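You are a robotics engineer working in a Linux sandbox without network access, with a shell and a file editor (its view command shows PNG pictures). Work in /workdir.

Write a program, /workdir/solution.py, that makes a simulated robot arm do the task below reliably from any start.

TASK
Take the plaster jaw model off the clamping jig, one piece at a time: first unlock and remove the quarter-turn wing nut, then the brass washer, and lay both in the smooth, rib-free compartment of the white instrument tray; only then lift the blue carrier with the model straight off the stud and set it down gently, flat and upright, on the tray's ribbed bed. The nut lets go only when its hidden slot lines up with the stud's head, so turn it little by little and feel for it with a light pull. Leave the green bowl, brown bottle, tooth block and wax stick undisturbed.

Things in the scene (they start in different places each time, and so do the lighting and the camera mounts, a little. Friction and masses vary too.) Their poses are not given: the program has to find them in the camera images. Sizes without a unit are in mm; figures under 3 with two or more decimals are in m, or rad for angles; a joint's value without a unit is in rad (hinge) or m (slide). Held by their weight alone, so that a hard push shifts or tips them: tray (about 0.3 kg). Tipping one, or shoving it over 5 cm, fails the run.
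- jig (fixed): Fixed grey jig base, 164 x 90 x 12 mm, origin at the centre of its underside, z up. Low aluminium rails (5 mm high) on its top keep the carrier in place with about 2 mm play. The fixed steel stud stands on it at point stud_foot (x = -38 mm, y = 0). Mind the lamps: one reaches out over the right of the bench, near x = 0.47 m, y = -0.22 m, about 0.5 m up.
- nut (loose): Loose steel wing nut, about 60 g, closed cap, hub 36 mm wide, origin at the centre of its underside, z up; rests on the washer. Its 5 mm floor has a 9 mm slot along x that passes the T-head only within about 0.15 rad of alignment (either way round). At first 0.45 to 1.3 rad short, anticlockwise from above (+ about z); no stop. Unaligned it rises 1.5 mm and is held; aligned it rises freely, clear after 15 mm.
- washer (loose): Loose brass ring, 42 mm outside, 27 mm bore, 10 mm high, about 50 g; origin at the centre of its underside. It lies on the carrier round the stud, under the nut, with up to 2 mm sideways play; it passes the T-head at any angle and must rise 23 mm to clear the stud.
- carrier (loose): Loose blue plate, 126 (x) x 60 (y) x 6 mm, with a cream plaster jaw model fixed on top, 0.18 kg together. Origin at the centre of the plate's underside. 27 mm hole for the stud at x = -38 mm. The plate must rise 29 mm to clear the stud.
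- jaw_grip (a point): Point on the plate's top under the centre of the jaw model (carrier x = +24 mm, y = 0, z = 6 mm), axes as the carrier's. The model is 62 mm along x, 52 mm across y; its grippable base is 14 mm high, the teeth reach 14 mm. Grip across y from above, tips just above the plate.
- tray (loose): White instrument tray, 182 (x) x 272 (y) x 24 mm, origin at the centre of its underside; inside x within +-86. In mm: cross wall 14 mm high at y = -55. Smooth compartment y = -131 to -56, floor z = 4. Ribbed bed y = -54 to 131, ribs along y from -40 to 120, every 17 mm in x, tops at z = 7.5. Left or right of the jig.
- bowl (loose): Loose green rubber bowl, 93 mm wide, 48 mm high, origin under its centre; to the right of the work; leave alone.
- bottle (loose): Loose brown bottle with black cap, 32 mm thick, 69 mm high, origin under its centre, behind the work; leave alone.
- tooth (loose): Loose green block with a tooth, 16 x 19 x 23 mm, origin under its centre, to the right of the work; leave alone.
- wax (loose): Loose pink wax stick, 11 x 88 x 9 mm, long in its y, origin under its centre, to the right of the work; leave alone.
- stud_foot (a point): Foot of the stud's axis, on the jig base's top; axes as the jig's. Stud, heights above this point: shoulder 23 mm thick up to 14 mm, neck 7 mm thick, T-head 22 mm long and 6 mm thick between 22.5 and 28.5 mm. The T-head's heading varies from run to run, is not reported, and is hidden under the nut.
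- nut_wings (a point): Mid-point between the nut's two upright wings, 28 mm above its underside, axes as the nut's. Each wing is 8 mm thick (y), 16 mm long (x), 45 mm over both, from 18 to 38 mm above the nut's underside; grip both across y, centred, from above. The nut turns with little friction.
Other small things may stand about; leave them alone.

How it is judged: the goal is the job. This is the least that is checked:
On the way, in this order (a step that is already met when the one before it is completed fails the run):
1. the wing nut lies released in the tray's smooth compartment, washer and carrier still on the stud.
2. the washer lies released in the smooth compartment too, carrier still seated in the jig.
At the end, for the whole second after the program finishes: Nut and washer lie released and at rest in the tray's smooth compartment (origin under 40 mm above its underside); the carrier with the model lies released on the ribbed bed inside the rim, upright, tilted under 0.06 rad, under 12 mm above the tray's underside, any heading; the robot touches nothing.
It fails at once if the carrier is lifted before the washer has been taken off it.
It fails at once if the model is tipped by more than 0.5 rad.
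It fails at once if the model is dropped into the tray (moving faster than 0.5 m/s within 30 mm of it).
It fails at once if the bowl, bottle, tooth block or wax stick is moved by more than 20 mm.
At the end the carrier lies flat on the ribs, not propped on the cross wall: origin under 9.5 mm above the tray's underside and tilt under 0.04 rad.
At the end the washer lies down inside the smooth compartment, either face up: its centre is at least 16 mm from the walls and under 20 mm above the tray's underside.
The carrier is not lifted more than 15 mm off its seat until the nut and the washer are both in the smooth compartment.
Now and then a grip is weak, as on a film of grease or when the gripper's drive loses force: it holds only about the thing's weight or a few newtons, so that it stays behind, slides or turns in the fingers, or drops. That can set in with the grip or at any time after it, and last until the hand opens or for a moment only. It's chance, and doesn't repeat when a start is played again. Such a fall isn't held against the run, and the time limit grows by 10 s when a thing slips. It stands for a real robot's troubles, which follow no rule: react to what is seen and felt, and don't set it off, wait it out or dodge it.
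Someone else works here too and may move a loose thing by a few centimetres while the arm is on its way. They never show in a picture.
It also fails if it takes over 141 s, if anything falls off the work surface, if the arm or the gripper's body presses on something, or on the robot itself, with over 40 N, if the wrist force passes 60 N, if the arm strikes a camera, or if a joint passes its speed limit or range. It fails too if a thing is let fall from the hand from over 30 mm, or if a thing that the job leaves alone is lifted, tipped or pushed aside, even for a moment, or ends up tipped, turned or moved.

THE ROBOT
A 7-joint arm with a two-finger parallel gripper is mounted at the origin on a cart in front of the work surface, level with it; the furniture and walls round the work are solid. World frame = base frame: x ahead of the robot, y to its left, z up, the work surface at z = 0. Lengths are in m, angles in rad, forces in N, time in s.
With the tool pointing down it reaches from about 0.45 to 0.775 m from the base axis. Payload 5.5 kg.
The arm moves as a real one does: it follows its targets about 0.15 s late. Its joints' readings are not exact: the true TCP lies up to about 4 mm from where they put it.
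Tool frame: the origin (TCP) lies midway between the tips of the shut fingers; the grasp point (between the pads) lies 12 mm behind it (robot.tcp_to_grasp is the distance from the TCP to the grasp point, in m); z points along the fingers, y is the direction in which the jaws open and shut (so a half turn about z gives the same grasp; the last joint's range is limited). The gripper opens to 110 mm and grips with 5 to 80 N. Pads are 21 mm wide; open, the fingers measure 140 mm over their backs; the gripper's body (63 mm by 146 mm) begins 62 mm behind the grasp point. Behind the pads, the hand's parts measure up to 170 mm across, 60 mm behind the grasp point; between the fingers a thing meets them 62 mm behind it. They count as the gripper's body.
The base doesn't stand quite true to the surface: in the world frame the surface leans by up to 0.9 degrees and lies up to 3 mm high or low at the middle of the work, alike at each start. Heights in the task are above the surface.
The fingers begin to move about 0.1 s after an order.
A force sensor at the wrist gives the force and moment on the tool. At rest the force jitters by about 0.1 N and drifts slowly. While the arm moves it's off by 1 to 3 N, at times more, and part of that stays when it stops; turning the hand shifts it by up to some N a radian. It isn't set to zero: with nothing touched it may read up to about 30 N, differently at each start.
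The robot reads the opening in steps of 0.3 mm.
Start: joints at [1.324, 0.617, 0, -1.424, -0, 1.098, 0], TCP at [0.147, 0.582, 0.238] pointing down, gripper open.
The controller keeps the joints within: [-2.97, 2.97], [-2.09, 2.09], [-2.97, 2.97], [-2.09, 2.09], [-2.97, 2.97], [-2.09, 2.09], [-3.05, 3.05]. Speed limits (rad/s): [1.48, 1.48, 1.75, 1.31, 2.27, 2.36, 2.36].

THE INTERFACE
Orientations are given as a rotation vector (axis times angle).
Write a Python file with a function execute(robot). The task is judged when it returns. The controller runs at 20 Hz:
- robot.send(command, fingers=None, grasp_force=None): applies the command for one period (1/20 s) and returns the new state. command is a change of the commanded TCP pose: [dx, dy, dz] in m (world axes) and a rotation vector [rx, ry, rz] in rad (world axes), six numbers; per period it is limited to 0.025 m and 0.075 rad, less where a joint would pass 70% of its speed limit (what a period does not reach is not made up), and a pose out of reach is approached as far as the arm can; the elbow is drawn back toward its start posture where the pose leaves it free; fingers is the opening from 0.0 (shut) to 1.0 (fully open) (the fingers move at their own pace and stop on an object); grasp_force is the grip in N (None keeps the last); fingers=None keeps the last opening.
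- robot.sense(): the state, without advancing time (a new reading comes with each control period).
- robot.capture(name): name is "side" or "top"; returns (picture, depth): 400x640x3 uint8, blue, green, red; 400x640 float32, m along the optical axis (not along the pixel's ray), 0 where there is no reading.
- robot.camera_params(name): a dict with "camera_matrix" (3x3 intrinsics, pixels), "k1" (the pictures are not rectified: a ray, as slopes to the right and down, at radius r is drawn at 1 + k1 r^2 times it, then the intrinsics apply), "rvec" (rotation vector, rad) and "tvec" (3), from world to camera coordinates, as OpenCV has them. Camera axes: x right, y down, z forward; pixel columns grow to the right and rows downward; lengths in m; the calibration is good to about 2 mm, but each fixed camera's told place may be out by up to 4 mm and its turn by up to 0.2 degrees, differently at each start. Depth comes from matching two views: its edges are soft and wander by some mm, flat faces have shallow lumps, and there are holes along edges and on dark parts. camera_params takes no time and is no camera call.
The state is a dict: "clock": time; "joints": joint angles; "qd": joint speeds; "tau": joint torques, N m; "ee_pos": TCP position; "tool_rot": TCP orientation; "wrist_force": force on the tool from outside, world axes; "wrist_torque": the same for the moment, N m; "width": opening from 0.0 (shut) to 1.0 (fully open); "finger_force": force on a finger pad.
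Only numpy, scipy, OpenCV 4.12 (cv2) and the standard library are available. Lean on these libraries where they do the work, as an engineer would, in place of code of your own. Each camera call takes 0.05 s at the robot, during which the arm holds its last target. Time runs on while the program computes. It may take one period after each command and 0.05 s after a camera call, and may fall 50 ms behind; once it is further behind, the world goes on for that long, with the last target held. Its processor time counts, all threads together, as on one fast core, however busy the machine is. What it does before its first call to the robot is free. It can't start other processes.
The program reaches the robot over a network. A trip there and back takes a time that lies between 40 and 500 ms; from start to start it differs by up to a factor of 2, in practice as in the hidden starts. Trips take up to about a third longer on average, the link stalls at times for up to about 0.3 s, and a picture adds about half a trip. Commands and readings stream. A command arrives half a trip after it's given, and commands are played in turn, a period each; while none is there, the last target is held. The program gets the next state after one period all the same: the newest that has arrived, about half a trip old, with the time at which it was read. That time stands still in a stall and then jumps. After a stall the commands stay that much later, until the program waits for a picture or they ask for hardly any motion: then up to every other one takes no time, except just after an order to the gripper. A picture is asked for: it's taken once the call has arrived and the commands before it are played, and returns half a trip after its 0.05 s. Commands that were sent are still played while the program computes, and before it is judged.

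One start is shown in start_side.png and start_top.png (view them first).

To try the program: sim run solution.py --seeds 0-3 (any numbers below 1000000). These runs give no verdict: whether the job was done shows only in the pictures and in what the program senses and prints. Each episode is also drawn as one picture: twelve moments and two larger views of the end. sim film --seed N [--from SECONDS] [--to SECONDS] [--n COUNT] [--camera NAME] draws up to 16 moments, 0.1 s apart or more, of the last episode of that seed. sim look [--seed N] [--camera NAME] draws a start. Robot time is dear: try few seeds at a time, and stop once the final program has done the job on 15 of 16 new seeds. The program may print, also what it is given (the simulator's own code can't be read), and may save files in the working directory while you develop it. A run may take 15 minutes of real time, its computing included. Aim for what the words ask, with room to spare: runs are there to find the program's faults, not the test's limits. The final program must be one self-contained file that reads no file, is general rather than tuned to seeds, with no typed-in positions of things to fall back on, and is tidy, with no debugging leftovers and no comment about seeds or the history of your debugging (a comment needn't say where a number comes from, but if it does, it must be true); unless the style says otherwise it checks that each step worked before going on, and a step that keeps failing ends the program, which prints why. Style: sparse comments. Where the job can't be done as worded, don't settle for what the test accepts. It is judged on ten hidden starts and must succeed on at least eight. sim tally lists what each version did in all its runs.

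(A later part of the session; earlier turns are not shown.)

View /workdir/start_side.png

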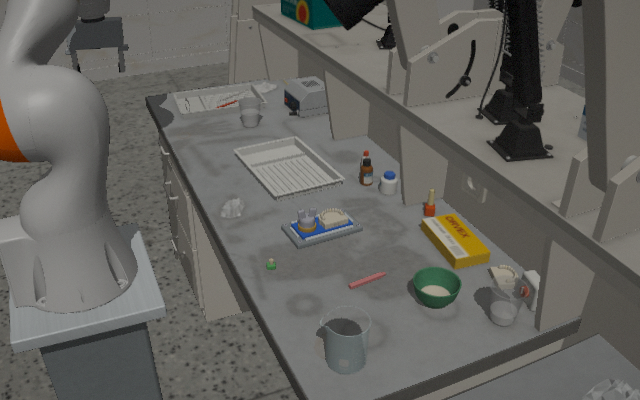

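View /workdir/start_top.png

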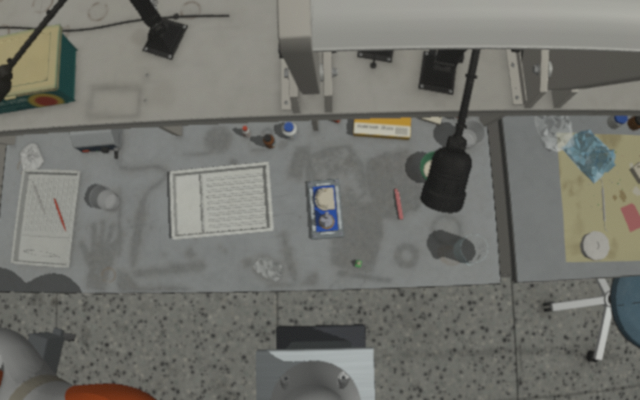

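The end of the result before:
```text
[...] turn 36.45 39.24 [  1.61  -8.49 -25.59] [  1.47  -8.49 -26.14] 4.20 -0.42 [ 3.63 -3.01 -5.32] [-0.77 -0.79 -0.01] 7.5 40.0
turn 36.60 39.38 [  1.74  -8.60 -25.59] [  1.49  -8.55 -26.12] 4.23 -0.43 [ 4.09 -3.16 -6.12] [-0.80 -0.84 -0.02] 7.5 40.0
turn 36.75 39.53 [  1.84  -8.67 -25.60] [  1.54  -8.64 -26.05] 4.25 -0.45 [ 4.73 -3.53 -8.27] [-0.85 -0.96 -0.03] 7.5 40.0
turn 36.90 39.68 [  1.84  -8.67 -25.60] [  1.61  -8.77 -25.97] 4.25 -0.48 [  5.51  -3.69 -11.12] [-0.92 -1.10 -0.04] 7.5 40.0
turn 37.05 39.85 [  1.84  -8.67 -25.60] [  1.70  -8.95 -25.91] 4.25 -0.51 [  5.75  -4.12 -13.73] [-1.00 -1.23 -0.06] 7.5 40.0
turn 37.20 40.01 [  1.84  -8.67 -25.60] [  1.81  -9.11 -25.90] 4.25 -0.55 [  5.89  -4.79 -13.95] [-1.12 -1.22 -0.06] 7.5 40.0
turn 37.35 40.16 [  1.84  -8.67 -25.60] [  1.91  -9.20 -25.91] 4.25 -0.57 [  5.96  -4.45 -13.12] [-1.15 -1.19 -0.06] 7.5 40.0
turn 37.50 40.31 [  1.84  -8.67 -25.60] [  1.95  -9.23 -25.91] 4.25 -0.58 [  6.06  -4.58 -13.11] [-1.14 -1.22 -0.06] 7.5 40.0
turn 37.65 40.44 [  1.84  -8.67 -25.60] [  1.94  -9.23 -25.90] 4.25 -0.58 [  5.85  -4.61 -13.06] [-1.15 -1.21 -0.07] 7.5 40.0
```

View /workdir/pics/film_10_1.png

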